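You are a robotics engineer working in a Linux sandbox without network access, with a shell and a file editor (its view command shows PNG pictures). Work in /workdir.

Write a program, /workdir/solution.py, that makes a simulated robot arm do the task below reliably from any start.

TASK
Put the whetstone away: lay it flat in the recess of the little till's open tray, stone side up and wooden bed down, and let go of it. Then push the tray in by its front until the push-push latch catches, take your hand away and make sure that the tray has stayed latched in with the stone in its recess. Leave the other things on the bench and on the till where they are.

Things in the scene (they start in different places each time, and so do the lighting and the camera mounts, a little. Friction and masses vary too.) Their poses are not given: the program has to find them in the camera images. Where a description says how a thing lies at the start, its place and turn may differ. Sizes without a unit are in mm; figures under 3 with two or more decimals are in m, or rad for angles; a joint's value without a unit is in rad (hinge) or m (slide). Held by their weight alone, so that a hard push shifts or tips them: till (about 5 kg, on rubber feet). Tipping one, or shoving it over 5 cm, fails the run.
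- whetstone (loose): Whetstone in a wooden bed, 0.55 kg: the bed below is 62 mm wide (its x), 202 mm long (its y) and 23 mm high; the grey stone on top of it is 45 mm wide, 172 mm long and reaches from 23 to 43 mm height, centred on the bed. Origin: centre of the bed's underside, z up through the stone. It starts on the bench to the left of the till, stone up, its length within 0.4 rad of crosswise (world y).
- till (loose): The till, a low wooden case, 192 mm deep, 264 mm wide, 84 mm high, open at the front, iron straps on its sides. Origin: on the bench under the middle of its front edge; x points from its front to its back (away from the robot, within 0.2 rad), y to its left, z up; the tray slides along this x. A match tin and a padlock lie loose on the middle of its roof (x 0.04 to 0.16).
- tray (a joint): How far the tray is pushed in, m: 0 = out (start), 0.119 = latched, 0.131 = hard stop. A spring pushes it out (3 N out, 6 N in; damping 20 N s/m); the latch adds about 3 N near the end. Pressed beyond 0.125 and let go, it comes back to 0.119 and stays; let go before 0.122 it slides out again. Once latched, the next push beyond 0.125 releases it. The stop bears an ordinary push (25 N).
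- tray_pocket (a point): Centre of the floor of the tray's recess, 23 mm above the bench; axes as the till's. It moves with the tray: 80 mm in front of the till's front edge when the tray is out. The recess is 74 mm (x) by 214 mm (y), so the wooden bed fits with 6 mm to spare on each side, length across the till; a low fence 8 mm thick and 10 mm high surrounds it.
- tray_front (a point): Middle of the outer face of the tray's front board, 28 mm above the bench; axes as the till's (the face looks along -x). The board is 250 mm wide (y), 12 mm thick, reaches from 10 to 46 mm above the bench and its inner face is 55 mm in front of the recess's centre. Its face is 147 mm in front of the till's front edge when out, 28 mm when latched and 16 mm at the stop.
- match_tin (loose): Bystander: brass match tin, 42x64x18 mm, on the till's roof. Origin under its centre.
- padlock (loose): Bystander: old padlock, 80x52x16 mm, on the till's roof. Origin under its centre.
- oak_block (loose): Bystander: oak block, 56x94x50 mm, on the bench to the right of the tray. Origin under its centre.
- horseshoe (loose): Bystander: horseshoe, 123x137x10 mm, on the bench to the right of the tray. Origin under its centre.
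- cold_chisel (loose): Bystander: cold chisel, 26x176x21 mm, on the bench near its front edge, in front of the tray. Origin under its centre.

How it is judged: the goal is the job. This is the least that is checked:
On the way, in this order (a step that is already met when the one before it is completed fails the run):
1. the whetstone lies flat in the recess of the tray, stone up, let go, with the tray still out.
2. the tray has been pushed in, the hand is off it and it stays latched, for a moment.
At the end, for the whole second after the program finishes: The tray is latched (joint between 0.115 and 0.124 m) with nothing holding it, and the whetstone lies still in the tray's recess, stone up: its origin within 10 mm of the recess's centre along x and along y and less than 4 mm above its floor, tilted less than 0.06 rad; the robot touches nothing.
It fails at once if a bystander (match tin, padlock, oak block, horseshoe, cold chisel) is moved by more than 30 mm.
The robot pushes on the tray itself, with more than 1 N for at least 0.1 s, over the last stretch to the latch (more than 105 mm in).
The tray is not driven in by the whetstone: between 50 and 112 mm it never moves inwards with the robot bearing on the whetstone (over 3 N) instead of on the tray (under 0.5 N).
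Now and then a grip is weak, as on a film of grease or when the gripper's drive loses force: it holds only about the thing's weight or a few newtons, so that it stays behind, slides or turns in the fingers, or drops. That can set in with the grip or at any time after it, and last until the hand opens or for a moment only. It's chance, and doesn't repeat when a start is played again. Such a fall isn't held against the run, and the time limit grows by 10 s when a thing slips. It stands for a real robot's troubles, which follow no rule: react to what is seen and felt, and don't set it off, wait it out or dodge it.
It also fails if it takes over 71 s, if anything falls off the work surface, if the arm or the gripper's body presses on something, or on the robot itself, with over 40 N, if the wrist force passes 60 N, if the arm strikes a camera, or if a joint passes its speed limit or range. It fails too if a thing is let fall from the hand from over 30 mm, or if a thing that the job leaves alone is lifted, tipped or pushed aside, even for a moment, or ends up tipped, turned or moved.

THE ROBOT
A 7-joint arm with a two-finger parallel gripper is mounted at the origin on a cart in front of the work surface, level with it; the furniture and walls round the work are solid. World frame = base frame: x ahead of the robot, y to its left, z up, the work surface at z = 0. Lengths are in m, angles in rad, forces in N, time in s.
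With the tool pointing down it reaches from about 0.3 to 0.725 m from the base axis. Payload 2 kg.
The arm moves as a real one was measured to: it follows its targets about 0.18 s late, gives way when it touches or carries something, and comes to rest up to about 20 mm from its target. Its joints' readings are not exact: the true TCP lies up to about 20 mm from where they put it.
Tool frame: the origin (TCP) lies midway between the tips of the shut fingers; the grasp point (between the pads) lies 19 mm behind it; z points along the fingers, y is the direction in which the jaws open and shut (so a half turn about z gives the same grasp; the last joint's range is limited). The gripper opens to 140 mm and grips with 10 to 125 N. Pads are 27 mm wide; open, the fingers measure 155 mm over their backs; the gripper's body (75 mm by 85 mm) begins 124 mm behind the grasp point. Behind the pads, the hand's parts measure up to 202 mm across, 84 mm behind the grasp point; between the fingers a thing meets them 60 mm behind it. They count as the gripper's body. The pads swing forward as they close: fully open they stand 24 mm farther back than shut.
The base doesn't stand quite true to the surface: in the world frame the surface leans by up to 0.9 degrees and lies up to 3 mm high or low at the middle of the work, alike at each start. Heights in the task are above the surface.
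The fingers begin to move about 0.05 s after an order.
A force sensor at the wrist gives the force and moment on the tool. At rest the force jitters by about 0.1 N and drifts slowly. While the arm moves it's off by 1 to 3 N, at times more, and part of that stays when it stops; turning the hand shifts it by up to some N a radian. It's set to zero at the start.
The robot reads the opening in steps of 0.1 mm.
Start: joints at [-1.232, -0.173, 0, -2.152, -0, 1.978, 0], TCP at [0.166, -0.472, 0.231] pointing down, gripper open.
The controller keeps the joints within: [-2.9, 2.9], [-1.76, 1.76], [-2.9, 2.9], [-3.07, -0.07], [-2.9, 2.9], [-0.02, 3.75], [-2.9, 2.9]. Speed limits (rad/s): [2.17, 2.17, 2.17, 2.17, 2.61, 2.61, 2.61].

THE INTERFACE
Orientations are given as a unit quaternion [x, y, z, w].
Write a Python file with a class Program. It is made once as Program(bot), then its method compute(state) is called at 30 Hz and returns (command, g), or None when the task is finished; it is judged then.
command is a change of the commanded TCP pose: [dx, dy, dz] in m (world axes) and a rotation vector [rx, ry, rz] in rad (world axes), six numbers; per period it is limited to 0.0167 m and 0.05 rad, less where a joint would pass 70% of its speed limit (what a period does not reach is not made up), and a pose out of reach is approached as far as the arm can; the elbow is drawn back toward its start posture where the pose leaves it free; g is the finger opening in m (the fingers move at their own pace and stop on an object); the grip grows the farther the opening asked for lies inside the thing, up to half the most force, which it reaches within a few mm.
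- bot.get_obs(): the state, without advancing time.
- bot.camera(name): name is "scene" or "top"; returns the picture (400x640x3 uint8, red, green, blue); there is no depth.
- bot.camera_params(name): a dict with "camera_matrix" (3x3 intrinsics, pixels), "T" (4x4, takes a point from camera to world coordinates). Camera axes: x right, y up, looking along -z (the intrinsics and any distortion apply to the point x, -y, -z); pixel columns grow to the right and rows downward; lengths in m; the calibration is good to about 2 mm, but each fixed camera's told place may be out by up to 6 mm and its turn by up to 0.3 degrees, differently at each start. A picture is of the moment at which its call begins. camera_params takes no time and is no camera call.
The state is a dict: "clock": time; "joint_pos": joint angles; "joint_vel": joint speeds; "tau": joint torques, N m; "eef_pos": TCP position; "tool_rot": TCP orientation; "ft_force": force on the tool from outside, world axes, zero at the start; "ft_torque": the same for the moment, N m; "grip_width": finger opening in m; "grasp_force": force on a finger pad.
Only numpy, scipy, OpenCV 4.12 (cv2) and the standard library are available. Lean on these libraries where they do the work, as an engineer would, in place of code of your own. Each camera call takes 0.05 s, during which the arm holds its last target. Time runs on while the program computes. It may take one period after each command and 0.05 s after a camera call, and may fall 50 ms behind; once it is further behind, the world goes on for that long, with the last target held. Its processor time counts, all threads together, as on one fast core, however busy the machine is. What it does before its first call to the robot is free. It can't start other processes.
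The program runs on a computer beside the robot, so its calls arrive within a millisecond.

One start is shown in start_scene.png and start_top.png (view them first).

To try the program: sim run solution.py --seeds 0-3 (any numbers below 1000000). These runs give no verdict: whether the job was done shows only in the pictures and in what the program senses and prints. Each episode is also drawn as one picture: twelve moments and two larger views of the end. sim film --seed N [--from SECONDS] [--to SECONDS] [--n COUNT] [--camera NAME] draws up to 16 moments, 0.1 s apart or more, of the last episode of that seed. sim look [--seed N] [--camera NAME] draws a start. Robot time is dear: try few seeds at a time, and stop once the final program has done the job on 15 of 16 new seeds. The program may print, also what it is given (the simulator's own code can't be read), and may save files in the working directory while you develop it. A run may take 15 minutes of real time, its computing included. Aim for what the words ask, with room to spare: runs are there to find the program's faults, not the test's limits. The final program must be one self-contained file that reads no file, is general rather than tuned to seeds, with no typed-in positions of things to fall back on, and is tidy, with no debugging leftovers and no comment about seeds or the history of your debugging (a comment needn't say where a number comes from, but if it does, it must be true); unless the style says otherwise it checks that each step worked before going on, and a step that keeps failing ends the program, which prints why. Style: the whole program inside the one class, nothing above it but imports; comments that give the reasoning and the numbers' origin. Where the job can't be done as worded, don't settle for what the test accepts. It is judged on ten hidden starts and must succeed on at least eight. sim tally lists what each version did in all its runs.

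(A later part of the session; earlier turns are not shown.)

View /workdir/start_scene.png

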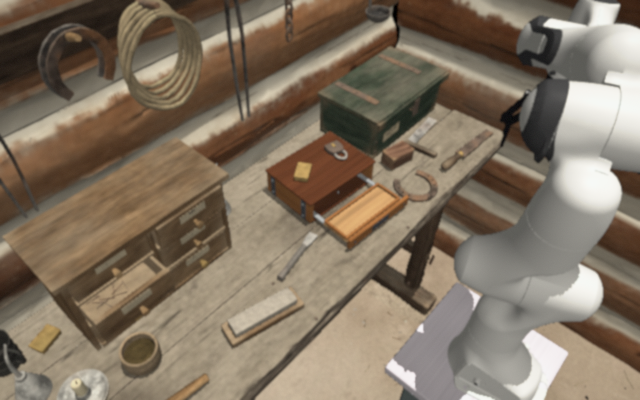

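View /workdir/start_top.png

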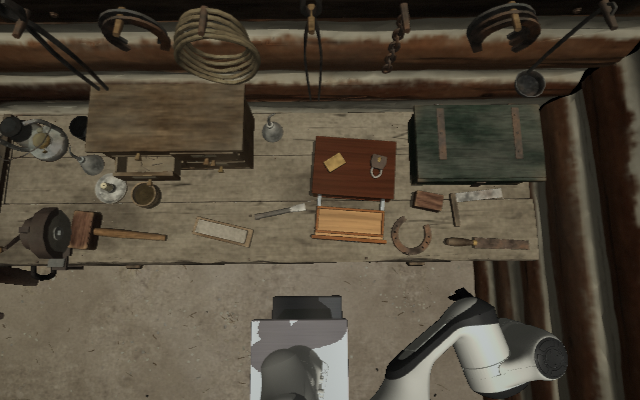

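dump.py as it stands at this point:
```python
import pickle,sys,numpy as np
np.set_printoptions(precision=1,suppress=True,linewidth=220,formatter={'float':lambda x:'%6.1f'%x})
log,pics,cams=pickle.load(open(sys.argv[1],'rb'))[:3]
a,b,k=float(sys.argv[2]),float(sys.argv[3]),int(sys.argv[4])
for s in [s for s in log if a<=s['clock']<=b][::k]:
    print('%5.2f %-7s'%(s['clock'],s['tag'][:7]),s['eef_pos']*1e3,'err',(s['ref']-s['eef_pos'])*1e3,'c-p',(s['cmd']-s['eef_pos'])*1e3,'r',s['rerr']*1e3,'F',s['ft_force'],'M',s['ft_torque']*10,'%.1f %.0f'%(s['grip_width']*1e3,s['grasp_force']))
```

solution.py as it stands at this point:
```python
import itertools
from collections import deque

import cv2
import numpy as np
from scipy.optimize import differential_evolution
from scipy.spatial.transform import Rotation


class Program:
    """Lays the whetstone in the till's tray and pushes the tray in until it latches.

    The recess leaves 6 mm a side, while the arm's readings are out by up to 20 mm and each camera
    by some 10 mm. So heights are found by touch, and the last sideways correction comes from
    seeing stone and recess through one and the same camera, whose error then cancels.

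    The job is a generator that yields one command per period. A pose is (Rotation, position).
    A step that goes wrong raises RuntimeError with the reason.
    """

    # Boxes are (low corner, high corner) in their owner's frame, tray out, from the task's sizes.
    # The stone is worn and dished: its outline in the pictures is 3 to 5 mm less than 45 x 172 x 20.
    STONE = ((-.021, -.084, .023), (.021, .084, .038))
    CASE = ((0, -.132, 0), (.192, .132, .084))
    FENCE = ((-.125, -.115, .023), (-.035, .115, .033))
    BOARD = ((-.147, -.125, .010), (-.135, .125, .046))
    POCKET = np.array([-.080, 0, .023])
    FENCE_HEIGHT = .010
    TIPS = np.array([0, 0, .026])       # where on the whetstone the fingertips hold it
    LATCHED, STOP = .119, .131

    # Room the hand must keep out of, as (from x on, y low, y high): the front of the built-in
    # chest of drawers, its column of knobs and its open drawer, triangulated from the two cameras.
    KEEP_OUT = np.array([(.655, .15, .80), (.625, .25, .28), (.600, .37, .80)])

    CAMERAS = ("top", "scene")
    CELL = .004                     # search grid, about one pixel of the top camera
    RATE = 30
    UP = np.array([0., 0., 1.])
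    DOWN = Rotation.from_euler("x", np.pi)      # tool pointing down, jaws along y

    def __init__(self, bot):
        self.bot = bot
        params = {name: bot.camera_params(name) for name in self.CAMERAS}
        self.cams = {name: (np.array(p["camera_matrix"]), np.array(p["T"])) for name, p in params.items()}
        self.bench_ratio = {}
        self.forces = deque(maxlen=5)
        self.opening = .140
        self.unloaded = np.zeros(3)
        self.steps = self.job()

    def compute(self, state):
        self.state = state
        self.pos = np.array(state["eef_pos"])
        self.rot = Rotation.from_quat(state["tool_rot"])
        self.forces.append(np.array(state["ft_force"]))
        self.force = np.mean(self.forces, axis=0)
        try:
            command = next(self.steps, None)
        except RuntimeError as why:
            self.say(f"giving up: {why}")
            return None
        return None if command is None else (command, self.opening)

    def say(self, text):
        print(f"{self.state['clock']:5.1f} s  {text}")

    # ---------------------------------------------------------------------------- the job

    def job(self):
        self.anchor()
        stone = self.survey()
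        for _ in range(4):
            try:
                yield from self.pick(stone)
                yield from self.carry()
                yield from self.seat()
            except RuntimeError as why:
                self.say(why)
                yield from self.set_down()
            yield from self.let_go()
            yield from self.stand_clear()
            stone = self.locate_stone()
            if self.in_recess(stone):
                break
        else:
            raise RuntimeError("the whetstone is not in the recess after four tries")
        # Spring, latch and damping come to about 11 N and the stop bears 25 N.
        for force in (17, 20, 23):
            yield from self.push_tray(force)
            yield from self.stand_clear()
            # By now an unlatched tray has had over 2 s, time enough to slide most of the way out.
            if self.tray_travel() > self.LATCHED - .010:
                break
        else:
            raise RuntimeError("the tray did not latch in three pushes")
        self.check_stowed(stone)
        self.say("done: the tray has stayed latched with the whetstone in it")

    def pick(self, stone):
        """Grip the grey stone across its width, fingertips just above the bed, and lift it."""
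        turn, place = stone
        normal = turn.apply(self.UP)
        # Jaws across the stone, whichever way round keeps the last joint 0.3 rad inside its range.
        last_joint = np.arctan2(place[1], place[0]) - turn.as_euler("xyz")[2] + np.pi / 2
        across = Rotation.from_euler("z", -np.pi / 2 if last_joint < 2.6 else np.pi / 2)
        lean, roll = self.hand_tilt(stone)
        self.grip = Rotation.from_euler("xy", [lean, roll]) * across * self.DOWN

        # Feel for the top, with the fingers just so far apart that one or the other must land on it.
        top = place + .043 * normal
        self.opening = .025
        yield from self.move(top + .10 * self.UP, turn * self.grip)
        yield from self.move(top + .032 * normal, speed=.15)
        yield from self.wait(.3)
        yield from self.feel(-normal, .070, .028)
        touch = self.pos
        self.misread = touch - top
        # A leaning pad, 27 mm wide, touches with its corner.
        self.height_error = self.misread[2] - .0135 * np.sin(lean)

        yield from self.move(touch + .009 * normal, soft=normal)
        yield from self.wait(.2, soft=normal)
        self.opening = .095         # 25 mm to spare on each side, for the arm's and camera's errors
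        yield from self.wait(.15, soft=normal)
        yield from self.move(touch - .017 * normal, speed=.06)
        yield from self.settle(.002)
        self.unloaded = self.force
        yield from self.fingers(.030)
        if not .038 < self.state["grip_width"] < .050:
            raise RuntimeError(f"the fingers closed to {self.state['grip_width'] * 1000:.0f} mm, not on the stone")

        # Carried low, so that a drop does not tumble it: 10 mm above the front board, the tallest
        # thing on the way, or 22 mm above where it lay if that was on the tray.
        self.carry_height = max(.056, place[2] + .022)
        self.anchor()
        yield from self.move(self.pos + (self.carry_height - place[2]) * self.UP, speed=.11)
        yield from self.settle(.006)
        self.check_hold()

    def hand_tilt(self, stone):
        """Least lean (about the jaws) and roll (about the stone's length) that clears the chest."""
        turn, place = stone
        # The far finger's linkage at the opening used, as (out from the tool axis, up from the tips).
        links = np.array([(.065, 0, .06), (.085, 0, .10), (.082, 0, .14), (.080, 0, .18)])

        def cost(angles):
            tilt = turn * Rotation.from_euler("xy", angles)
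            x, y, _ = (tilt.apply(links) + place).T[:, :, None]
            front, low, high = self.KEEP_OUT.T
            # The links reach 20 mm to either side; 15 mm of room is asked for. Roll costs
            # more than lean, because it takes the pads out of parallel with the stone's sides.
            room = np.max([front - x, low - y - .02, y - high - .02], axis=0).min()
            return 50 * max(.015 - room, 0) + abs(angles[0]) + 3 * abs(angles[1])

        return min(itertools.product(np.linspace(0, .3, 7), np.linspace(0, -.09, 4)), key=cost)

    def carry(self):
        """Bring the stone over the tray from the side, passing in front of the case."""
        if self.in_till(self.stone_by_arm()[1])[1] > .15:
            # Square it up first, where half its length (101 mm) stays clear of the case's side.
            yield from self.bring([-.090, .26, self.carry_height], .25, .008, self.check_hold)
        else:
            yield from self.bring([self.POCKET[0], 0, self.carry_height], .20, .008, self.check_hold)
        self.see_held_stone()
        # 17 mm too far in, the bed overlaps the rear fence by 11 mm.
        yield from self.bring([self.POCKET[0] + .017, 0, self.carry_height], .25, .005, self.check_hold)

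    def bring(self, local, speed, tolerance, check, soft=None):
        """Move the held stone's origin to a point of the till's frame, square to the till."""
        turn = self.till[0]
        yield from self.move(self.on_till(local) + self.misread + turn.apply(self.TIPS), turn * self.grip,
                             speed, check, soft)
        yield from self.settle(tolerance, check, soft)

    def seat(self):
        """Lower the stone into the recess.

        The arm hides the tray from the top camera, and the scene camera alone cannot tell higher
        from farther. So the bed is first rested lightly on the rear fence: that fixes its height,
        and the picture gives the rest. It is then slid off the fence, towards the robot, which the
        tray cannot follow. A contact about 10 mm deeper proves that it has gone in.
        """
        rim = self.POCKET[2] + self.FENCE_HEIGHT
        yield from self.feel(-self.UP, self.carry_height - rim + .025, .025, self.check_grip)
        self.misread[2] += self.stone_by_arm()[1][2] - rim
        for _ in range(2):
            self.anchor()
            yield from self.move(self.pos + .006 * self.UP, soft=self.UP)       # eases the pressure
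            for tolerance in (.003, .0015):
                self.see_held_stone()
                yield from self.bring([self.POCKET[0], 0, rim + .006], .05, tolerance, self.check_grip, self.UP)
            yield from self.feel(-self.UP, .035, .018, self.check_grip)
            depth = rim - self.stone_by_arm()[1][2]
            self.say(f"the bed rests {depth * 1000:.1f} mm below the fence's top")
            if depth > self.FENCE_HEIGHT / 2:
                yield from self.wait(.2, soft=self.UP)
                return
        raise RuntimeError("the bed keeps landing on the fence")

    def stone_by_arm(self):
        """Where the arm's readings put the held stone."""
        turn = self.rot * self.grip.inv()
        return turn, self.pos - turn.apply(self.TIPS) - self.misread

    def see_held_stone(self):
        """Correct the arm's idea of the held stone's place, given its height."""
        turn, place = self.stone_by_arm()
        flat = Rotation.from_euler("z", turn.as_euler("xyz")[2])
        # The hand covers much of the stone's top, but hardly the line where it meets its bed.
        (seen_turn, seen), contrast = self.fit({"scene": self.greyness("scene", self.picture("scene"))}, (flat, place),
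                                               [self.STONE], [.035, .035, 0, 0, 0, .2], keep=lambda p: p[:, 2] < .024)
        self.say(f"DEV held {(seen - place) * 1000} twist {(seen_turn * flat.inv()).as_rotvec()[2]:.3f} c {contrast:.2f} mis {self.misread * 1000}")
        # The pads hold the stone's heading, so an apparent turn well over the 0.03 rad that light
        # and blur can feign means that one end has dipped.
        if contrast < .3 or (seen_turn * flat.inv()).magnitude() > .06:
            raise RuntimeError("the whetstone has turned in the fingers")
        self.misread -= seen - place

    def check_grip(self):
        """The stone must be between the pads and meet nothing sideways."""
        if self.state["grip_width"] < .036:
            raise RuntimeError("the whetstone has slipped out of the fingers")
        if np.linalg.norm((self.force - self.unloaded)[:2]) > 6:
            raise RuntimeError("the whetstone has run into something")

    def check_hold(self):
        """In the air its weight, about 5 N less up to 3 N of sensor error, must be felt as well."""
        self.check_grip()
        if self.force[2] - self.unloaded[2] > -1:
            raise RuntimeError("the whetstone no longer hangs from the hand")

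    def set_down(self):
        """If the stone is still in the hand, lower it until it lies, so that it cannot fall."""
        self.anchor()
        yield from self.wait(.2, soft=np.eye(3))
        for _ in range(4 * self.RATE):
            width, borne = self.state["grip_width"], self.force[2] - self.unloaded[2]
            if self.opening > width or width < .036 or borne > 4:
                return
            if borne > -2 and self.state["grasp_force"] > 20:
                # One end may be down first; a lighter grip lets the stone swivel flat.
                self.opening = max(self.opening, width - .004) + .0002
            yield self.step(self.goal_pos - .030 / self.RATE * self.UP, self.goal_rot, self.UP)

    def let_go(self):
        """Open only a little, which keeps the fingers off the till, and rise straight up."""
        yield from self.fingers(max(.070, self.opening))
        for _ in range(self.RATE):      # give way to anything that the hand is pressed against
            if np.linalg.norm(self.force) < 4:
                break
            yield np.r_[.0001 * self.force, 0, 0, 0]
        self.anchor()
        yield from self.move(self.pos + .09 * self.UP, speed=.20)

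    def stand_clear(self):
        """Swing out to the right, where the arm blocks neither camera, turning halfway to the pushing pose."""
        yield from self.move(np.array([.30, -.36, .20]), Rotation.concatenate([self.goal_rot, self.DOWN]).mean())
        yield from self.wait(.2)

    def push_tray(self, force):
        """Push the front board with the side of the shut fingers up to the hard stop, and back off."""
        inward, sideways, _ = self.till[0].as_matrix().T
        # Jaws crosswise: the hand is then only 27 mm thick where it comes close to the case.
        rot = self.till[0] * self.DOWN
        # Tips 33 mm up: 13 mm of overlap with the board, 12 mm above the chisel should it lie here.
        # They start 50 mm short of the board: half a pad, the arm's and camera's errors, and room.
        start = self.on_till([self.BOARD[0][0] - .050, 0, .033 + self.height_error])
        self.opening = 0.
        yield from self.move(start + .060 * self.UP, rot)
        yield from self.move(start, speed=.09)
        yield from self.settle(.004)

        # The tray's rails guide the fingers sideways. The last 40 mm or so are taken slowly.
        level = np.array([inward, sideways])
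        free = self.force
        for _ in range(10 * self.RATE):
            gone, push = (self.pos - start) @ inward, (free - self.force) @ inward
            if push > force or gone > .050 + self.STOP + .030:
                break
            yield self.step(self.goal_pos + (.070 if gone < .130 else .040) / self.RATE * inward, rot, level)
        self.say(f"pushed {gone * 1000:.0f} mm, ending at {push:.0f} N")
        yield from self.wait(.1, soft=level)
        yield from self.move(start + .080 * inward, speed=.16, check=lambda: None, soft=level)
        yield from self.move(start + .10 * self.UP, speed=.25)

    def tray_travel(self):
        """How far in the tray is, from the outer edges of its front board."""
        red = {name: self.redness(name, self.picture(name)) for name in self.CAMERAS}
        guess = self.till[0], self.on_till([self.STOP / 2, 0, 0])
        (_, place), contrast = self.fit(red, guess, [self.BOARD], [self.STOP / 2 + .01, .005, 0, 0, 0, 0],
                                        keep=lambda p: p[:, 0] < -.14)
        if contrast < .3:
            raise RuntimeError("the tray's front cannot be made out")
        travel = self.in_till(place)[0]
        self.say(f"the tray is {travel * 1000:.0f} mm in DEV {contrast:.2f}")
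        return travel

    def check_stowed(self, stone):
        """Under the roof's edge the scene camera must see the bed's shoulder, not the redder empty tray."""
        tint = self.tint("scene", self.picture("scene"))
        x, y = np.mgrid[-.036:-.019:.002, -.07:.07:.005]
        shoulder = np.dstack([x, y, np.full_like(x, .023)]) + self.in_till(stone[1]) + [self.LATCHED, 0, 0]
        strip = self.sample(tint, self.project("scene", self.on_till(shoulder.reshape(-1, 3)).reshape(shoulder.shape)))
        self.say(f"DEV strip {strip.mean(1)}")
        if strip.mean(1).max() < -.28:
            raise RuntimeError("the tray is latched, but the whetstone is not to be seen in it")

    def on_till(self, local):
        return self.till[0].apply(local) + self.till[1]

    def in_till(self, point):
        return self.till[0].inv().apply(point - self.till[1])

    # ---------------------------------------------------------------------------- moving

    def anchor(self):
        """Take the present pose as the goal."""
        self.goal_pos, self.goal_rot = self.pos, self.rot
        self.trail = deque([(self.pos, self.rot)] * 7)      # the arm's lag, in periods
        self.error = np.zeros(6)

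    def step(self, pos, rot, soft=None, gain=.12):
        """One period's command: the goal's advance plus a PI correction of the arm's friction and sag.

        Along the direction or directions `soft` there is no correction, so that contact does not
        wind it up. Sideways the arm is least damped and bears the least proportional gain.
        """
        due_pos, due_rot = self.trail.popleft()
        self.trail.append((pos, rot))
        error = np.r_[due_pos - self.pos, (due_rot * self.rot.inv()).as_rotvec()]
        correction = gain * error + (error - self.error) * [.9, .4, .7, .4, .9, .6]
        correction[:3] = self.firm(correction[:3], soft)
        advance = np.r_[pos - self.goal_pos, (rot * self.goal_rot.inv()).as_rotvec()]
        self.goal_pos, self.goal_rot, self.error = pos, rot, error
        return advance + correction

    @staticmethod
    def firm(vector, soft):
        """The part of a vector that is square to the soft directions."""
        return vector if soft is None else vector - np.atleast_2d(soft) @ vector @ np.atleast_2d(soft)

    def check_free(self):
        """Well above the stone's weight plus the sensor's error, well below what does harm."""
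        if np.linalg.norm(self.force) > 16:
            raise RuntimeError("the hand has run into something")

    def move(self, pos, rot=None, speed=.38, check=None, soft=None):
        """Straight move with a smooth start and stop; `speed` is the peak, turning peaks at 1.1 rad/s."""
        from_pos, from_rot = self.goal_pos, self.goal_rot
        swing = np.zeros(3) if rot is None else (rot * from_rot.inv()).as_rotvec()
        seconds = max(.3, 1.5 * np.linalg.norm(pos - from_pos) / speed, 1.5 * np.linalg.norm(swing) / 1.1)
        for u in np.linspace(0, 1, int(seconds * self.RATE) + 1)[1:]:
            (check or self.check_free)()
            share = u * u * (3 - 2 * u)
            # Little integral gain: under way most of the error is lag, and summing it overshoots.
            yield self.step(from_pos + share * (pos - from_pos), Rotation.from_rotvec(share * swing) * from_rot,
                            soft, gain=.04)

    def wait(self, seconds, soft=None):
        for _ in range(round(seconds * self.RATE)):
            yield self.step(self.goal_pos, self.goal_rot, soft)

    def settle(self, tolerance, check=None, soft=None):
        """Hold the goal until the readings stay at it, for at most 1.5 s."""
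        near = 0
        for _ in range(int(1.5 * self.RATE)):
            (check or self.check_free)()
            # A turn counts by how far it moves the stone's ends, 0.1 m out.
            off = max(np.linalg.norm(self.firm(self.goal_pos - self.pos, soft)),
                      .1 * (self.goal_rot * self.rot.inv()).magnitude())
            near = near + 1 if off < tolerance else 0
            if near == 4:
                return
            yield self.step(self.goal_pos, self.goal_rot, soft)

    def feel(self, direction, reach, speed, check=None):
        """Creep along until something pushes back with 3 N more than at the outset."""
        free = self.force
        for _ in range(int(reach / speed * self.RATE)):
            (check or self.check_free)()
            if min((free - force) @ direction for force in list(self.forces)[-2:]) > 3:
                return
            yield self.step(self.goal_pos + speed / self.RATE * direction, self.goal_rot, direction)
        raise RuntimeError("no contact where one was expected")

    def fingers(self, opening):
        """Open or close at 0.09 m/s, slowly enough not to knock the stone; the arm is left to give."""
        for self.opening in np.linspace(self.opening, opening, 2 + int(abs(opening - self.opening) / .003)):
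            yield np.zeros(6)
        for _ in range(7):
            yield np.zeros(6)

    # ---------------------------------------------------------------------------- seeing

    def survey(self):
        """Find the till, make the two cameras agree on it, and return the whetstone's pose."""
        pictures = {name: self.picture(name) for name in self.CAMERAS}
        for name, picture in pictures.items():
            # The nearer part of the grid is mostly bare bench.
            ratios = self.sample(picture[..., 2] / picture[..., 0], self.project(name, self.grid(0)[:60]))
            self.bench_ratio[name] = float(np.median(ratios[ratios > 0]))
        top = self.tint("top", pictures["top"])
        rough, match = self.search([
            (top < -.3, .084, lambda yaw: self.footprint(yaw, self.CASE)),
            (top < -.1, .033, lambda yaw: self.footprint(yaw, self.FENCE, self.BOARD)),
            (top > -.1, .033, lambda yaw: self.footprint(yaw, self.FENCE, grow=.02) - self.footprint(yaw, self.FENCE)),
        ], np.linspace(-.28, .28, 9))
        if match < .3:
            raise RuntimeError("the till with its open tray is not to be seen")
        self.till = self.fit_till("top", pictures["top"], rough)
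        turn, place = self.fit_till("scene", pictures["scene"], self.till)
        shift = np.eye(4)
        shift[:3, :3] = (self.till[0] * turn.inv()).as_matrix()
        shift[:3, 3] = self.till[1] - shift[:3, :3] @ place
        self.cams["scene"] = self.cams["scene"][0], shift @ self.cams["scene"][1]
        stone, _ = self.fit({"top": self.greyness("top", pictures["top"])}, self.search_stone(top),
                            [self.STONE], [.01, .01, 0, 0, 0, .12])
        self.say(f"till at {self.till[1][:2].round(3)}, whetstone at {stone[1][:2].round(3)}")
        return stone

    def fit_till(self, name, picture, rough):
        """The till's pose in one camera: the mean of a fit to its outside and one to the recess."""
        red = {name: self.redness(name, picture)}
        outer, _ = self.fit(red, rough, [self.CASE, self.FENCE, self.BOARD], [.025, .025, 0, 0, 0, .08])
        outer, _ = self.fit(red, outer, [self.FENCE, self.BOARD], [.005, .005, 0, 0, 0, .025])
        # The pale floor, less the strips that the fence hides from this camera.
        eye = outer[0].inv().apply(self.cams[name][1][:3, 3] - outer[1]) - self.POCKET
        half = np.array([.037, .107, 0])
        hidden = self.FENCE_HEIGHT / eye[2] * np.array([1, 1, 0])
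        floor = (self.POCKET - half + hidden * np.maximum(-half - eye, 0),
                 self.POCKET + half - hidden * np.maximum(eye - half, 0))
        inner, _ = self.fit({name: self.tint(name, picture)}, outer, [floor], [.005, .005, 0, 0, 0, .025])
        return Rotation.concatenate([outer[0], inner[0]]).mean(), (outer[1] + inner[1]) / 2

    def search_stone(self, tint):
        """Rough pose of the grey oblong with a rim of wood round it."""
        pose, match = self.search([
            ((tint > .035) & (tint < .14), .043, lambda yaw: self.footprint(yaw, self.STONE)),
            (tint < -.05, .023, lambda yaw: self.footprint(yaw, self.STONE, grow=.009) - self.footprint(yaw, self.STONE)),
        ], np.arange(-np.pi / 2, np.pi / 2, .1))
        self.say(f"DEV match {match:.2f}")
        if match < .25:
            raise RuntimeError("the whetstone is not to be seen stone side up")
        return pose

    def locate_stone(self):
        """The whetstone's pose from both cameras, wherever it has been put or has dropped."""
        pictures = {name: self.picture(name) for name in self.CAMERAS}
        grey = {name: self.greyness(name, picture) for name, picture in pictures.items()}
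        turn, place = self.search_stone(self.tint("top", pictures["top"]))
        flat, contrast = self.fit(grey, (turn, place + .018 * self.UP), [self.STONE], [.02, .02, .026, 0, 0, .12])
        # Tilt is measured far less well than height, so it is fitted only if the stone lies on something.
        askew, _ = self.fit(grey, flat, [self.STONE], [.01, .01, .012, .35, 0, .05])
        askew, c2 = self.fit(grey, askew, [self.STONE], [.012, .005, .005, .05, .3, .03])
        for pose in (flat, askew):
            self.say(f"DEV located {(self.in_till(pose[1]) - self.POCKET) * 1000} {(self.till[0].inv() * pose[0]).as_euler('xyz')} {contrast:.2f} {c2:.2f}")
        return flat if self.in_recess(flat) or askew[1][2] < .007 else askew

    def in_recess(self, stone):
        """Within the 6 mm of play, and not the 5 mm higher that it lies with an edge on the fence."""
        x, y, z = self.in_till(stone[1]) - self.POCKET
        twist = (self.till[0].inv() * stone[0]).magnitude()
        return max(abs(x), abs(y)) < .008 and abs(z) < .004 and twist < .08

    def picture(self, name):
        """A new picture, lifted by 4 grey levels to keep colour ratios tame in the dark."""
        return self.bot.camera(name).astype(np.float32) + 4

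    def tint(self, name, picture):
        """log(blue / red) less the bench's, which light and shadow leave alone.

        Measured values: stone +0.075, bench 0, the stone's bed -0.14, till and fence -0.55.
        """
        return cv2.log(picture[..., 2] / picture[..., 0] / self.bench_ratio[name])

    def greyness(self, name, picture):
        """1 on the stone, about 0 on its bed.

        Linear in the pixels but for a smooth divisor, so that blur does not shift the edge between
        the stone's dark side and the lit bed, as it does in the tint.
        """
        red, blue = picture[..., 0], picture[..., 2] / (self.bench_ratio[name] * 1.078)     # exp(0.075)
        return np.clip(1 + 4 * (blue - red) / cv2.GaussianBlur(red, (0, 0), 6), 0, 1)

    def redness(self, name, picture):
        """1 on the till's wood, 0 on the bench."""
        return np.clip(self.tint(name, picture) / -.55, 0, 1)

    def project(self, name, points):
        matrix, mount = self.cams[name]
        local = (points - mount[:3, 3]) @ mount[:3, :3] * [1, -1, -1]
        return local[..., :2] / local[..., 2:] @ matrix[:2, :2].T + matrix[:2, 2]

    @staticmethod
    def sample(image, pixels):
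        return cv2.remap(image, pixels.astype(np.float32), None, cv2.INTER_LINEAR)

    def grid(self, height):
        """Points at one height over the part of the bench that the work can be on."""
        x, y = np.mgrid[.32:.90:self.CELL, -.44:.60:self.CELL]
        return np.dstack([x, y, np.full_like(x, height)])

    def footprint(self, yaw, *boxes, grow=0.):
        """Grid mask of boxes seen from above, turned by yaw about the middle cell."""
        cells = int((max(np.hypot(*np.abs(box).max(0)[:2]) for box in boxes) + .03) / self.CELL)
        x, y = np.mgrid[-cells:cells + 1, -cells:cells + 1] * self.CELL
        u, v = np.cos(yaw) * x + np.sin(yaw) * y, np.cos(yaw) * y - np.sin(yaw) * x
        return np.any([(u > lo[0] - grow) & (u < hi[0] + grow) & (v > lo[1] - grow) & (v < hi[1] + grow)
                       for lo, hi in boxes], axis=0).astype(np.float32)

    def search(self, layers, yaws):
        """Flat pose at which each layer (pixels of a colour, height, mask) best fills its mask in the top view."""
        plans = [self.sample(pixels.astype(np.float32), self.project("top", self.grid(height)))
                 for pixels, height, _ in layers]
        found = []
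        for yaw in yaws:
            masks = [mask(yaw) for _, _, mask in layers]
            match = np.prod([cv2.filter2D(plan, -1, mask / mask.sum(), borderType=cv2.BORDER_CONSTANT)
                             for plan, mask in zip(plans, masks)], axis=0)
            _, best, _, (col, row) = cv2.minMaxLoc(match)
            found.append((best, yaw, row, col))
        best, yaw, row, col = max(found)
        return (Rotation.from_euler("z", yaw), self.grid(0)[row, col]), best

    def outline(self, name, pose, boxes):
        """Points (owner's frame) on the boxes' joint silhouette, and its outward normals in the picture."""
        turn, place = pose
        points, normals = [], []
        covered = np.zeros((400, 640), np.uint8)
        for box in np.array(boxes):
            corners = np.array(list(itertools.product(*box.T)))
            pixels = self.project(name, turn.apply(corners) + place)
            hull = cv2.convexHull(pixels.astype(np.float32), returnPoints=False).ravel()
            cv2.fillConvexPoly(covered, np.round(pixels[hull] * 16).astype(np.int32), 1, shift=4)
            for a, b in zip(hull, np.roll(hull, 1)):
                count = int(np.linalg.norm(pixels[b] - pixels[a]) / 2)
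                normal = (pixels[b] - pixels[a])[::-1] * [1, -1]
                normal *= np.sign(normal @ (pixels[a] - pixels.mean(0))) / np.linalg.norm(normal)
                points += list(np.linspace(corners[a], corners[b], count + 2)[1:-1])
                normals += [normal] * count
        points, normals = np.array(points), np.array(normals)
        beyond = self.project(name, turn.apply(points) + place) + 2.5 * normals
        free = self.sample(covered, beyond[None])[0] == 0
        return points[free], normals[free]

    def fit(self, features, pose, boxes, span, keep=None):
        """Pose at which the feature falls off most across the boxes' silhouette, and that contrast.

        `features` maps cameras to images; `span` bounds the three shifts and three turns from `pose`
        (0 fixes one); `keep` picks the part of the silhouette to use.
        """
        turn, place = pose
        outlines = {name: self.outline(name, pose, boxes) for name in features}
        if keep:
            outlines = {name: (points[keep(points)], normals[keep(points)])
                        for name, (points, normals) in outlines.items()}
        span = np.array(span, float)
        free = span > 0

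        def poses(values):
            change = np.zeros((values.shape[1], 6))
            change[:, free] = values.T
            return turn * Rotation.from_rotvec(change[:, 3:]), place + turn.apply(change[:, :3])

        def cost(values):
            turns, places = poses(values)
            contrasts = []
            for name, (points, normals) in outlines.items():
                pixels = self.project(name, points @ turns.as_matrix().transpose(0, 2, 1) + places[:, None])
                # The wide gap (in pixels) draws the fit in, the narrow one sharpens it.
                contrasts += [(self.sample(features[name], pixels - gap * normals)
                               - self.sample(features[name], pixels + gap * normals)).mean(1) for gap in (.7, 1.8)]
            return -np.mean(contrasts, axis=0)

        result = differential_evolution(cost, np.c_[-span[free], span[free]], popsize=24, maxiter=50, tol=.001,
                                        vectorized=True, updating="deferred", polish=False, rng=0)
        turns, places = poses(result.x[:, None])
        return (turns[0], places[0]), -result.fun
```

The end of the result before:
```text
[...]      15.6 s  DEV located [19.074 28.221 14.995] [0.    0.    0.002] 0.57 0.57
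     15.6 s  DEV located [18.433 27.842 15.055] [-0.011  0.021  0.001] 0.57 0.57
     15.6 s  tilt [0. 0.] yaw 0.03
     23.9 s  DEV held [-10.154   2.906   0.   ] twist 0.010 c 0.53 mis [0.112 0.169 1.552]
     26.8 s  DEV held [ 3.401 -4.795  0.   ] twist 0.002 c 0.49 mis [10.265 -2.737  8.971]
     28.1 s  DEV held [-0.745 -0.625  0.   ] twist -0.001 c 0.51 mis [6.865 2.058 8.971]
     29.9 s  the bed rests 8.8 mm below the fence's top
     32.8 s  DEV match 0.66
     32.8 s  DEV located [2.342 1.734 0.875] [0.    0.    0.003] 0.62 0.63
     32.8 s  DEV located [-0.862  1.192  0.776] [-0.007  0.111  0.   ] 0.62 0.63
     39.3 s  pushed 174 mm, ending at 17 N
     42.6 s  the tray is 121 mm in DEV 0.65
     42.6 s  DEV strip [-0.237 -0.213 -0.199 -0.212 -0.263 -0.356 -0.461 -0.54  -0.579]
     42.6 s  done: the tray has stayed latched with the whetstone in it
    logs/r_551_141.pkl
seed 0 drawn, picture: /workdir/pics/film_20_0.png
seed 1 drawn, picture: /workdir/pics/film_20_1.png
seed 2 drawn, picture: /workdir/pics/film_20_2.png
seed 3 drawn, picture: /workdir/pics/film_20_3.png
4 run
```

```bash
cd /workdir; python3 dump.py logs/r_632_126.pkl 7.6 10.4 2 | cut -c1-45,118-200; echo; python3 dump.py logs/r_553_115.pkl 8.2 10.4 2 | cut -c1-45,118-200; sim tally | tail -2; sim film --seed 0 --from 23.5 --to 38 --n 12
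```

```text
 7.61 pic.fin [ 569.3  251.2   33.8] err [    [   0.3    0.2   -0.1] M [  -3.6   -1.6   -0.0] 90.4 0
 7.67 pic.fin [ 569.1  251.6   33.8] err [    [   0.2    0.3   -0.1] M [  -3.5   -1.5   -0.1] 84.5 0
 7.74 pic.fin [ 569.0  251.8   33.7] err [    [   0.2    0.4   -0.3] M [  -3.7   -1.4   -0.1] 78.5 0
 7.81 pic.fin [ 569.0  251.8   33.6] err [    [   0.3    0.3   -0.5] M [  -3.7   -1.4   -0.0] 72.6 0
 7.88 pic.fin [ 569.0  251.8   33.5] err [    [   0.4    0.4   -0.3] M [  -3.7   -1.5   -0.1] 66.8 0
 7.94 pic.fin [ 569.0  251.7   33.4] err [    [   0.4    0.4   -0.1] M [  -3.7   -1.5   -0.1] 60.9 0
 8.01 pic.fin [ 570.0  251.8   33.7] err [  - [   3.0    0.5    0.0] M [  -2.6   -9.0   -1.5] 54.9 1
 8.07 pic.fin [ 571.6  251.8   34.2] err [  - [   3.8    1.5    0.7] M [  -1.5  -10.2   -1.6] 49.0 1
 8.14 pic.fin [ 572.7  251.8   34.8] err [  - [  -4.7   -2.2    6.8] M [  -8.0   15.6    3.3] 43.7 27
 8.21 pic.fin [ 572.8  251.6   35.2] err [  - [  -0.8   -0.6    2.0] M [  -5.0    0.6    0.3] 42.0 63
 8.28 pic.fin [ 572.8  251.6   35.2] err [  - [  -0.9   -0.7    2.3] M [  -4.9    1.9    0.7] 42.0 63
 8.34 pic.fin [ 572.8  251.7   35.2] err [  - [  -0.2   -0.4    1.9] M [  -5.0   -0.6   -0.3] 42.0 63
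 8.41 pic.fin [ 572.8  251.7   35.2] err [  - [   1.5    0.2    0.7] M [  -3.2   -6.6   -1.1] 43.5 33
 8.47 pic.mov [ 572.8  251.7   35.1] err [    [   0.7   -0.0    1.1] M [  -3.2   -5.2   -0.9] 43.9 24
 8.54 pic.mov [ 572.9  251.7   35.1] err [  - [   0.4   -0.1    1.5] M [  -3.2   -3.9   -0.6] 44.0 23
 8.61 pic.mov [ 572.9  251.7   35.1] err [  - [   0.1   -0.2    1.1] M [  -3.5   -3.2   -0.4] 44.0 23
 8.68 pic.mov [ 572.9  251.7   35.2] err [  - [   0.3   -0.0   -0.4] M [  -3.8   -3.7   -0.5] 44.0 23
 8.74 pic.mov [ 573.1  251.7   35.5] err [  - [   1.0    0.3   -1.6] M [  -4.2   -5.2   -0.9] 44.0 22
 8.81 pic.mov [ 573.6  251.8   36.5] err [  - [  -1.0   -0.1   -2.4] M [  -5.5    2.1    0.5] 44.0 22
 8.88 pic.mov [ 574.2  252.2   38.7] err [  - [  -0.9    0.1   -2.9] M [  -4.9    0.7    0.4] 44.0 21
 8.94 pic.mov [ 573.9  252.4   42.9] err [  - [  -0.6   -0.1   -2.7] M [  -4.0   -2.7   -0.5] 44.0 18
 9.01 pic.mov [ 573.9  252.4   50.0] err [  - [  -0.2    0.0   -1.2] M [  -4.3   -0.8   -0.2] 43.9 11
 9.07 pic.mov [ 576.2  252.5   60.4] err [  - [   0.8   -0.4    0.0] M [  -3.7   -3.1   -0.3] 30.5 0
 9.14 pic.mov [ 576.5  252.1   71.9] err [  - [   0.9   -0.0    0.9] M [  -3.7   -1.4   -0.1] 29.9 0
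 9.21 pic.set [ 575.9  251.6   82.4] err [  - [  -0.5   -0.9    0.2] M [  -3.7   -1.2   -0.1] 29.9 0
 9.28 pic.set [ 575.0  251.3   90.2] err [  - [  -0.3   -0.2    1.6] M [  -4.0   -0.4    0.1] 29.9 0
 9.34 set.wai [ 574.5  251.2   94.6] err [    [   0.3    0.2    1.3] M [  -3.7   -0.8    0.0] 29.9 0
 9.41 set.wai [ 574.2  251.5   95.5] err [    [   0.4    0.3    0.7] M [  -3.4   -1.7   -0.2] 29.9 0
 9.47 set.wai [ 573.5  251.6   94.6] err [    [   0.2   -0.2    0.1] M [  -3.9   -0.9   -0.1] 29.9 0
 9.54 let.fin [ 573.0  251.6   93.4] err [    [   0.2    0.0   -0.7] M [  -4.0   -0.9    0.0] 29.9 0
 9.61 let.fin [ 572.6  251.5   92.4] err [    [   0.4   -0.2    0.3] M [  -3.9   -1.0   -0.1] 29.9 0
 9.68 let.fin [ 572.3  251.5   91.7] err [    [  -0.0   -0.4    0.1] M [  -4.0   -1.0   -0.0] 34.5 0
 9.74 let.fin [ 572.3  251.5   91.5] err [    [  -0.2   -0.2   -0.1] M [  -4.0   -1.0   -0.0] 40.2 0
 9.81 let.fin [ 572.3  251.4   91.5] err [    [  -0.1   -0.4    0.1] M [  -3.9   -1.0    0.0] 46.0 0
 9.88 let.fin [ 572.3  251.4   91.5] err [    [  -0.0   -0.2    0.2] M [  -3.9   -1.1   -0.0] 51.6 0
 9.94 let.fin [ 572.3  251.4   91.4] err [    [  -0.0   -0.2    0.2] M [  -3.9   -1.0   -0.0] 57.4 0
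10.01 let.fin [ 572.3  251.4   91.4] err [    [  -0.1   -0.3    0.1] M [  -4.0   -0.9   -0.1] 63.1 0
10.07 let.fin [ 572.3  251.4   91.4] err [    [  -0.2   -0.3    0.2] M [  -4.0   -0.9   -0.1] 68.7 0
10.14 let.fin [ 572.3  251.5   91.4] err [    [  -0.0   -0.1    0.0] M [  -4.0   -1.0   -0.1] 70.0 0
10.21 let.fin [ 572.3  251.5   91.3] err [    [  -0.0   -0.2    0.1] M [  -3.9   -1.1   -0.1] 70.0 0
10.28 let.mov [ 572.3  251.5   91.3] err [    [   0.0   -0.4    0.2] M [  -4.0   -1.1   -0.1] 70.0 0
10.34 let.mov [ 572.3  251.5   91.3] err [  - [   0.1   -0.3    0.2] M [  -3.9   -1.1   -0.1] 70.0 0

 8.21 pic.fin [ 500.0  362.5   32.1] err [    [   0.1    0.2    0.0] M [   0.7   -1.1    0.1] 81.6 0
 8.28 pic.fin [ 501.3  362.9   32.5] err [  - [   2.8    0.4    2.2] M [   0.3  -11.1    0.8] 75.6 1
 8.34 pic.fin [ 503.2  363.3   33.4] err [  - [   3.6    0.2    1.5] M [   1.3  -11.6    0.8] 69.7 1
 8.41 pic.fin [ 504.7  363.5   34.2] err [  - [   4.3    0.8    2.1] M [   1.4  -12.5    0.9] 63.8 1
 8.47 pic.fin [ 505.9  363.7   34.9] err [  - [   4.3    1.0    1.7] M [   1.1  -13.5    1.0] 58.0 1
 8.54 pic.fin [ 506.9  364.0   35.5] err [  - [   4.2    1.2    2.1] M [   1.0  -14.3    1.1] 52.0 1
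 8.61 pic.fin [ 507.8  364.3   35.9] err [  - [   4.3    1.3    2.2] M [   1.0  -14.2    1.0] 46.1 1
 8.68 pic.fin [ 508.1  364.6   36.6] err [  - [  -1.3   -2.2    7.1] M [  -8.5    2.8    2.1] 42.1 61
 8.74 pic.fin [ 508.0  364.7   36.7] err [  - [  -0.1   -0.9    2.8] M [  -2.4   -2.1    0.3] 42.0 62
 8.81 pic.fin [ 508.0  364.7   36.7] err [  - [   2.2   -0.5    0.8] M [   0.5  -11.8    5.4] 41.8 61
 8.88 pic.fin [ 508.0  365.0   36.8] err [  - [   0.5   -0.7   -0.6] M [  -1.4   -4.8   -1.1] 42.8 49
 8.94 pic.fin [ 507.8  365.0   36.6] err [  - [   0.7   -0.1    0.5] M [   0.4   -5.1    0.1] 44.3 16
 9.01 pic.mov [ 507.7  365.0   36.5] err [    [   0.7   -0.2    1.3] M [   0.1   -5.1    0.1] 44.4 15
 9.07 pic.mov [ 507.7  364.9   36.4] err [    [   1.0    0.0    1.6] M [   1.0   -6.1    0.1] 44.4 14
 9.14 pic.mov [ 507.7  364.9   36.4] err [    [   1.5    0.4    0.7] M [   1.9   -7.4    0.1] 44.4 14
 9.21 pic.mov [ 507.7  365.0   36.5] err [    [   1.0    0.0   -0.7] M [   0.8   -6.0    0.1] 44.4 14
 9.28 pic.mov [ 507.8  365.1   36.9] err [  - [   0.1   -0.1   -1.3] M [  -0.3   -2.8    0.1] 44.4 14
 9.34 pic.mov [ 507.9  365.9   38.3] err [  - [  -0.8   -0.4   -1.5] M [  -0.4    0.3    0.3] 44.4 13
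 9.41 pic.mov [ 507.7  366.6   41.5] err [    [   0.0    0.5   -2.6] M [   0.5   -2.0    0.1] 44.4 12
 9.47 pic.mov [ 507.7  366.8   47.5] err [    [  -0.0    0.1   -2.3] M [   0.7   -1.8    0.1] 44.4 10
 9.54 pic.mov [ 508.3  366.8   56.4] err [  - [  -0.4    0.6   -0.6] M [   0.6    0.3   -0.2] 31.5 0
 9.61 pic.mov [ 508.2  366.5   67.1] err [  - [  -0.5    0.5   -0.0] M [   0.5   -0.5   -0.0] 29.9 0
 9.68 pic.mov [ 508.1  366.2   78.0] err [  - [   0.7    0.0    0.2] M [   0.5   -0.6   -0.0] 29.9 0
 9.74 pic.set [ 507.9  366.1   87.1] err [  - [   0.5   -0.0    1.7] M [   0.4   -0.6   -0.0] 29.9 0
 9.81 pic.set [ 507.7  366.0   93.1] err [    [   0.2   -0.4    2.1] M [   0.4   -0.4   -0.1] 29.9 0
 9.88 set.wai [ 507.4  365.9   95.5] err [    [  -0.1    0.0    1.3] M [   0.4   -0.4   -0.1] 29.9 0
 9.94 set.wai [ 506.9  365.6   95.2] err [    [  -0.2    0.1   -0.2] M [   0.5   -0.4    0.0] 29.9 0
10.01 set.wai [ 506.5  364.9   94.3] err [    [   0.0    0.1   -0.3] M [   0.4   -0.3   -0.0] 29.9 0
10.07 let.fin [ 506.4  364.4   93.4] err [    [   0.4   -0.0   -0.1] M [   0.4   -0.4    0.1] 29.9 0
10.14 let.fin [ 506.4  364.1   92.9] err [    [   0.4   -0.2    0.1] M [   0.4   -0.5    0.0] 31.7 0
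10.21 let.fin [ 506.4  363.9   92.7] err [    [   0.3    0.0    0.1] M [   0.4   -0.5    0.0] 37.4 0
10.28 let.fin [ 506.4  363.9   92.7] err [    [   0.3   -0.1   -0.0] M [   0.4   -0.5    0.0] 43.1 0
10.34 let.fin [ 506.3  364.0   92.6] err [    [   0.4    0.0    0.1] M [   0.5   -0.5    0.1] 48.9 0
version 6, dev.py: 4 runs, on seeds 0-3; peak wrist force 22 N, highest fall 15 mm, largest shift of a thing to be left alone 0 mm
The program as it stands hasn't run.
picture: /workdir/pics/part_0_0.png
```

View /workdir/pics/part_0_0.png

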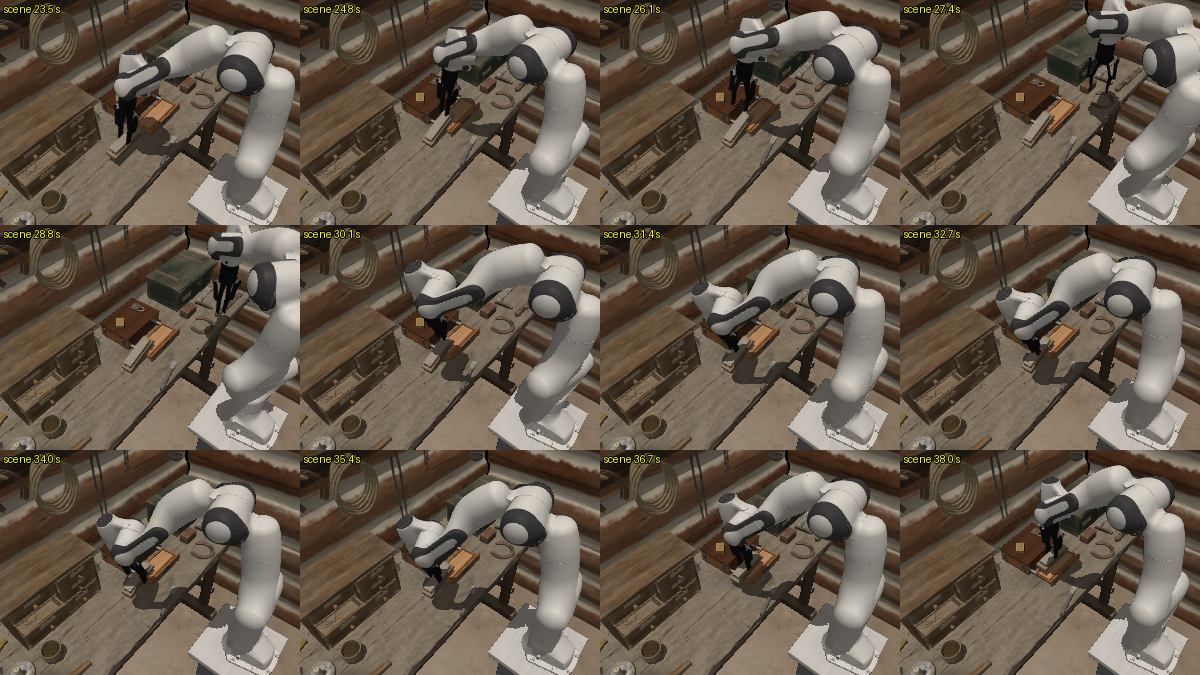

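```bash
cd /workdir; python3 - <<'E'
s=open('solution.py').read()
def rep(a,b):
    global s
    assert s.count(a)==1,a
    s=s.replace(a,b)
def between(a,b,new):
    global s
    i=s.index(a);j=s.index(b,i);s=s[:i]+new+s[j:]
rep('''        # A leaning pad, 27 mm wide, touches with its corner.
        self.height_error = self.misread[2] - .0135 * np.sin(lean)
''','''        if place[2] == 0:
            # On the bench the stone's height is exact. A leaning pad, 27 mm wide, touches with its corner.
            self.height_error = self.misread[2] - .0135 * np.sin(lean)
''')
rep("        self.unloaded = np.zeros(3)\n","        self.unloaded = np.zeros(3)         # wrist force with the hand empty\n        self.height_error = 0.              # how much too high the arm reads, against the bench\n")
between("            if self.opening > width or","            yield self.step(self.goal_pos - .030",'''            if not .036 < width < .060 or borne > 4:
                return
            if borne > -2:
                # One end may be down first; a light grip (about 15 N) lets the stone swivel flat.
                self.opening = .0444
''')
between("        # Tilt is measured far less well","    def picture",'''        self.say(f"DEV located {(self.in_till(flat[1]) - self.POCKET) * 1000} {(self.till[0].inv() * flat[0]).as_euler('xyz')} {contrast:.2f}")
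        # Tilt is measured less well than height, so it is believed only of a stone that lies on something.
        if self.in_recess(flat):
            return flat
        askew, _ = self.fit(grey, flat, [self.STONE], [.01, .01, .012, .35, 0, .05])
        askew, _ = self.fit(grey, askew, [self.STONE], [.012, .005, .005, .05, .3, .03])
        self.say(f"DEV askew {(self.in_till(askew[1]) - self.POCKET) * 1000} {(self.till[0].inv() * askew[0]).as_euler('xyz')}")
        if askew[1][2] > .010:
            return askew
        return self.fit({"top": grey["top"]}, (turn, place), [self.STONE], [.01, .01, 0, 0, 0, .12])[0]

    def in_recess(self, stone):
        """Whether the bed lies inside the fence; both it and the height are measured to about 2 mm."""
        turn, place = stone
        corners = self.in_till(turn.apply(list(itertools.product((-.031, .031), (-.101, .101), (0,)))) + place)
        room = np.min([.037, .107] - np.abs(corners - self.POCKET)[:, :2])
        height = abs(place[2] - self.POCKET[2])
        # Close to the fence the height decides: with an edge on top of it, the middle is 5 mm higher.
        return room > .002 and height < .008 or room > -.002 and height < .004

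''')
open('solution.py','w').write(s)
E
cat > faults.py <<'E'
    def fault(s,r):
        m=s.mem;t=s.state['clock'];kind=KIND
        if 't' not in m and len(s.names)>1:
            y=s.in_till(s.pos)[1];ph=s.names[1]
            if (kind=='mid' and ph=='carry' and y<.36) or (kind=='turn2' and ph=='carry' and y<.08) or (kind=='fence' and ph=='seat' and s.names[-1]=='move') or (kind=='turn' and ph=='carry'):
                m['t']=t;s.say('FAULT '+kind)
        if 't' in m:
            if kind.startswith('turn'):
                if t<m['t']+.6: return r[0],.0449
            elif kind=='fence':
                if s.names[1]=='seat' and t<m['t']+3: return r[0],(.07 if t<m['t']+.3 else .07)
            elif t<m['t']+.35: return r[0],.05
        return r
    def pick(s,st):
        if KIND.startswith('turn') and 't' not in s.mem: st=st[0],st[1]+st[0].apply([0,.02,0])
        yield from Base.pick(s,st)
    def check_grip(s):
        if KIND=='fence' and s.state['grip_width']>.06: raise RuntimeError('emulated loss')
        Base.check_grip(s)
E
for k in turn:47 turn2:22 fence:37 mid:52; do (cat solution.py devtail.py faults.py; echo "KIND='${k%:*}'") > dev.py; sim run dev.py --seeds ${k#*:}; done; sim tally | tail -5
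```

```text
seed 47: ran (47.03 s, 0.75 s of it while the program computed)
  peaks (forces smoothed over 0.04 s; joint_speed as a share of its limit): {'wrist_N': 22.85, 'joint_speed': 0.63}
  printed:
      0.0 s  DEV match 0.64
      0.0 s  till at [ 0.588 -0.147], whetstone at [0.474 0.292]
      0.0 s  tilt [0. 0.] yaw -0.78
      9.7 s  FAULT turn
     11.1 s  DEV held [-13.122 -23.214   0.   ] twist -0.200 c 0.35 mis [-0.064 -0.11   7.788]
     11.1 s  the whetstone has turned in the fingers
     16.9 s  DEV match 0.69
     16.9 s  DEV located [-18.84  250.552 -20.629] [ 0.     0.    -0.014] 0.55
     16.9 s  DEV askew [-20.693 249.909 -20.052] [-0.012  0.059 -0.017]
     16.9 s  tilt [0. 0.] yaw 0.13
     27.4 s  DEV held [-5.883  0.117  0.   ] twist 0.017 c 0.56 mis [0.73 0.14 6.11]
     30.7 s  DEV held [6.718 3.307 0.   ] twist 0.005 c 0.49 mis [6.613 0.023 9.269]
     31.7 s  DEV held [ 0.491 -1.458  0.   ] twist 0.000 c 0.51 mis [-0.105 -3.284  9.269]
     33.2 s  the bed rests 11.0 mm below the fence's top
     36.1 s  DEV match 0.66
     36.1 s  DEV located [-0.503  3.658  2.278] [0.    0.    0.003] 0.69
     42.4 s  pushed 167 mm, ending at 17 N
     45.6 s  the tray is 120 mm in DEV 0.62
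     45.6 s  DEV strip [-0.231 -0.217 -0.212 -0.219 -0.257 -0.334 -0.428 -0.51  -0.56 ]
     45.6 s  done: the tray has stayed latched with the whetstone in it
    logs/r_588_147.pkl
seed 47 drawn, picture: /workdir/pics/film_21_47.png
1 run
seed 22: ran (46.93 s, 0.76 s of it while the program computed)
  peaks (forces smoothed over 0.04 s; joint_speed as a share of its limit): {'wrist_N': 21.87, 'joint_speed': 0.65}
  printed:
      0.0 s  DEV match 0.57
      0.0 s  till at [ 0.562 -0.142], whetstone at [0.455 0.248]
      0.0 s  tilt [0. 0.] yaw 0.68
     11.1 s  DEV held [ -8.433 -26.292   0.   ] twist 0.023 c 0.50 mis [ 0.696 -0.262  6.693]
     12.3 s  FAULT turn2
     13.3 s  DEV held [10.627 -9.652  0.   ] twist -0.065 c 0.43 mis [ 9.129 26.03  28.492]
     13.3 s  the whetstone has turned in the fingers
     17.4 s  DEV match 0.64
     17.4 s  DEV located [15.399  5.499  9.163] [0.    0.    0.002] 0.57
     17.4 s  DEV askew [13.873  6.154  9.181] [0.011 0.048 0.004]
     17.4 s  tilt [0. 0.] yaw 0.07
     25.1 s  DEV held [-7.604  1.7    0.   ] twist 0.004 c 0.42 mis [ 0.699 -0.279  7.108]
     27.3 s  DEV held [-0.201  0.245  0.   ] twist -0.014 c 0.40 mis [ 8.302 -1.979  7.82 ]
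     28.8 s  DEV held [-0.028 -0.433  0.   ] twist -0.006 c 0.41 mis [ 8.503 -2.225  7.82 ]
     30.7 s  the bed rests 0.1 mm below the fence's top
     31.0 s  DEV held [-0.18  -0.242  0.   ] twist -0.002 c 0.42 mis [ 8.531 -1.792  7.82 ]
     31.5 s  DEV held [-0.429 -0.608  0.   ] twist -0.001 c 0.41 mis [ 8.711 -1.55   7.82 ]
     32.4 s  the bed rests 0.1 mm below the fence's top
     32.4 s  the bed keeps landing on the fence
     35.5 s  DEV match 0.66
     35.5 s  DEV located [ 4.483 -2.396  6.567] [ 0.     0.    -0.002] 0.55
     35.5 s  DEV askew [ 2.007 -2.484  7.211] [ 0.003  0.079 -0.002]
     42.1 s  pushed 176 mm, ending at 17 N
     45.5 s  the tray is 121 mm in DEV 0.58
     45.5 s  DEV strip [-0.202 -0.211 -0.245 -0.313 -0.394 -0.458 -0.499 -0.521 -0.533]
     45.5 s  done: the tray has stayed latched with the whetstone in it
    logs/r_562_141.pkl
seed 22 drawn, picture: /workdir/pics/film_22_22.png
1 run
seed 37: ran (67.32 s, 1.12 s of it while the program computed)
  peaks (forces smoothed over 0.04 s; joint_speed as a share of its limit): {'wrist_N': 20.14, 'joint_speed': 0.7}
  printed:
      0.0 s  DEV match 0.63
      0.0 s  till at [ 0.523 -0.187], whetstone at [0.459 0.32 ]
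      0.0 s  tilt [0. 0.] yaw -0.12
     11.3 s  DEV held [-3.326  1.431  0.   ] twist -0.002 c 0.56 mis [ 0.344 -0.747  7.103]
     14.4 s  FAULT fence
     14.7 s  DEV held [-6.645  9.839  0.   ] twist 0.001 c 0.46 mis [ 3.67  -2.178  7.048]
     14.7 s  emulated loss
     17.9 s  DEV match 0.64
     17.9 s  DEV located [19.566  4.898  8.701] [ 0.     0.    -0.008] 0.55
     17.9 s  DEV askew [15.762  5.698  9.704] [0.01  0.114 0.003]
     17.9 s  tilt [0. 0.] yaw 0.08
     25.3 s  the fingers closed to 30 mm, not on the stone
     28.1 s  DEV match 0.65
     28.1 s  DEV located [17.517  5.385  8.524] [ 0.     0.    -0.008] 0.55
     28.1 s  DEV askew [13.964  5.24   9.026] [ 0.007  0.113 -0.001]
     28.1 s  tilt [0. 0.] yaw 0.07
     34.3 s  the fingers closed to 30 mm, not on the stone
     37.1 s  DEV match 0.63
     37.1 s  DEV located [12.872  4.897  6.658] [ 0.     0.    -0.001] 0.54
     37.1 s  DEV askew [9.288 4.978 6.784] [0.004 0.117 0.003]
     37.1 s  tilt [0. 0.] yaw 0.08
     44.6 s  DEV held [1.718 1.522 0.   ] twist -0.006 c 0.48 mis [ 1.175  0.115 10.608]
     47.0 s  DEV held [-1.881 -1.639  0.   ] twist -0.005 c 0.49 mis [-0.543 -1.407 10.671]
     47.9 s  DEV held [0.397 0.839 0.   ] twist -0.008 c 0.50 mis [ 1.338  0.232 10.671]
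     49.8 s  the bed rests 0.1 mm below the fence's top
     50.1 s  DEV held [-0.508  0.854  0.   ] twist 0.003 c 0.50 mis [ 0.941 -0.607 10.671]
     50.5 s  DEV held [ 0.539 -1.366  0.   ] twist -0.007 c 0.50 mis [ 1.449 -1.461 10.671]
     52.9 s  the bed rests 0.1 mm below the fence's top
     52.9 s  the bed keeps landing on the fence
     56.5 s  DEV match 0.65
     56.5 s  DEV located [ 5.198 -1.639  6.98 ] [ 0.     0.    -0.001] 0.54
     56.5 s  DEV askew [ 1.462 -2.099  6.988] [-0.004  0.12  -0.002]
     62.8 s  pushed 168 mm, ending at 17 N
     65.9 s  the tray is 121 mm in DEV 0.61
     65.9 s  DEV strip [-0.265 -0.251 -0.272 -0.328 -0.404 -0.471 -0.509 -0.53  -0.536]
     65.9 s  done: the tray has stayed latched with the whetstone in it
    logs/r_522_187.pkl
seed 37 drawn, picture: /workdir/pics/film_23_37.png
1 run
seed 52: ran (46.73 s, 0.63 s of it while the program computed)
  peaks (forces smoothed over 0.04 s; joint_speed as a share of its limit): {'wrist_N': 20.53, 'joint_speed': 0.63}
  printed:
      0.0 s  DEV match 0.66
      0.0 s  till at [ 0.625 -0.084], whetstone at [0.496 0.142]
      0.0 s  tilt [0. 0.] yaw -0.91
      9.6 s  FAULT mid
      9.8 s  the whetstone no longer hangs from the hand
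     15.5 s  DEV match 0.66
     15.5 s  DEV located [-85.552 197.723 -24.525] [ 0.     0.    -0.641] 0.49
     15.5 s  DEV askew [-84.467 197.287 -24.684] [ 0.017 -0.029 -0.639]
     15.5 s  tilt [0. 0.] yaw -0.82
     25.4 s  DEV held [-11.33    8.458   0.   ] twist -0.005 c 0.71 mis [ 0.71  -0.031  7.082]
     28.8 s  DEV held [8.177 0.419 0.   ] twist -0.002 c 0.67 mis [12.04  -8.489 11.75 ]
     30.1 s  DEV held [-0.384 -1.028  0.   ] twist -0.002 c 0.69 mis [ 3.863 -8.908 11.75 ]
     31.4 s  the bed rests 10.5 mm below the fence's top
     34.7 s  DEV match 0.63
     34.7 s  DEV located [-2.006  1.202  1.099] [0.    0.    0.012] 0.56
     41.5 s  pushed 175 mm, ending at 17 N
     45.3 s  the tray is 120 mm in DEV 0.68
     45.3 s  DEV strip [-0.273 -0.26  -0.245 -0.228 -0.197 -0.148 -0.088 -0.029  0.012]
     45.3 s  done: the tray has stayed latched with the whetstone in it
    logs/r_625_083.pkl
seed 52 drawn, picture: /workdir/pics/film_24_52.png
1 run
version 7, dev.py: 1 runs, on seeds 47; peak wrist force 23 N, highest fall 0 mm, largest shift of a thing to be left alone 0 mm
version 8, dev.py: 1 runs, on seeds 22; peak wrist force 22 N, highest fall 0 mm, largest shift of a thing to be left alone 0 mm
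version 9, dev.py: 1 runs, on seeds 37; peak wrist force 20 N, highest fall 0 mm, largest shift of a thing to be left alone 0 mm
version 10, dev.py: 1 runs, on seeds 52; peak wrist force 20 N, highest fall 37 mm, largest shift of a thing to be left alone 0 mm
The program as it stands hasn't run.
```

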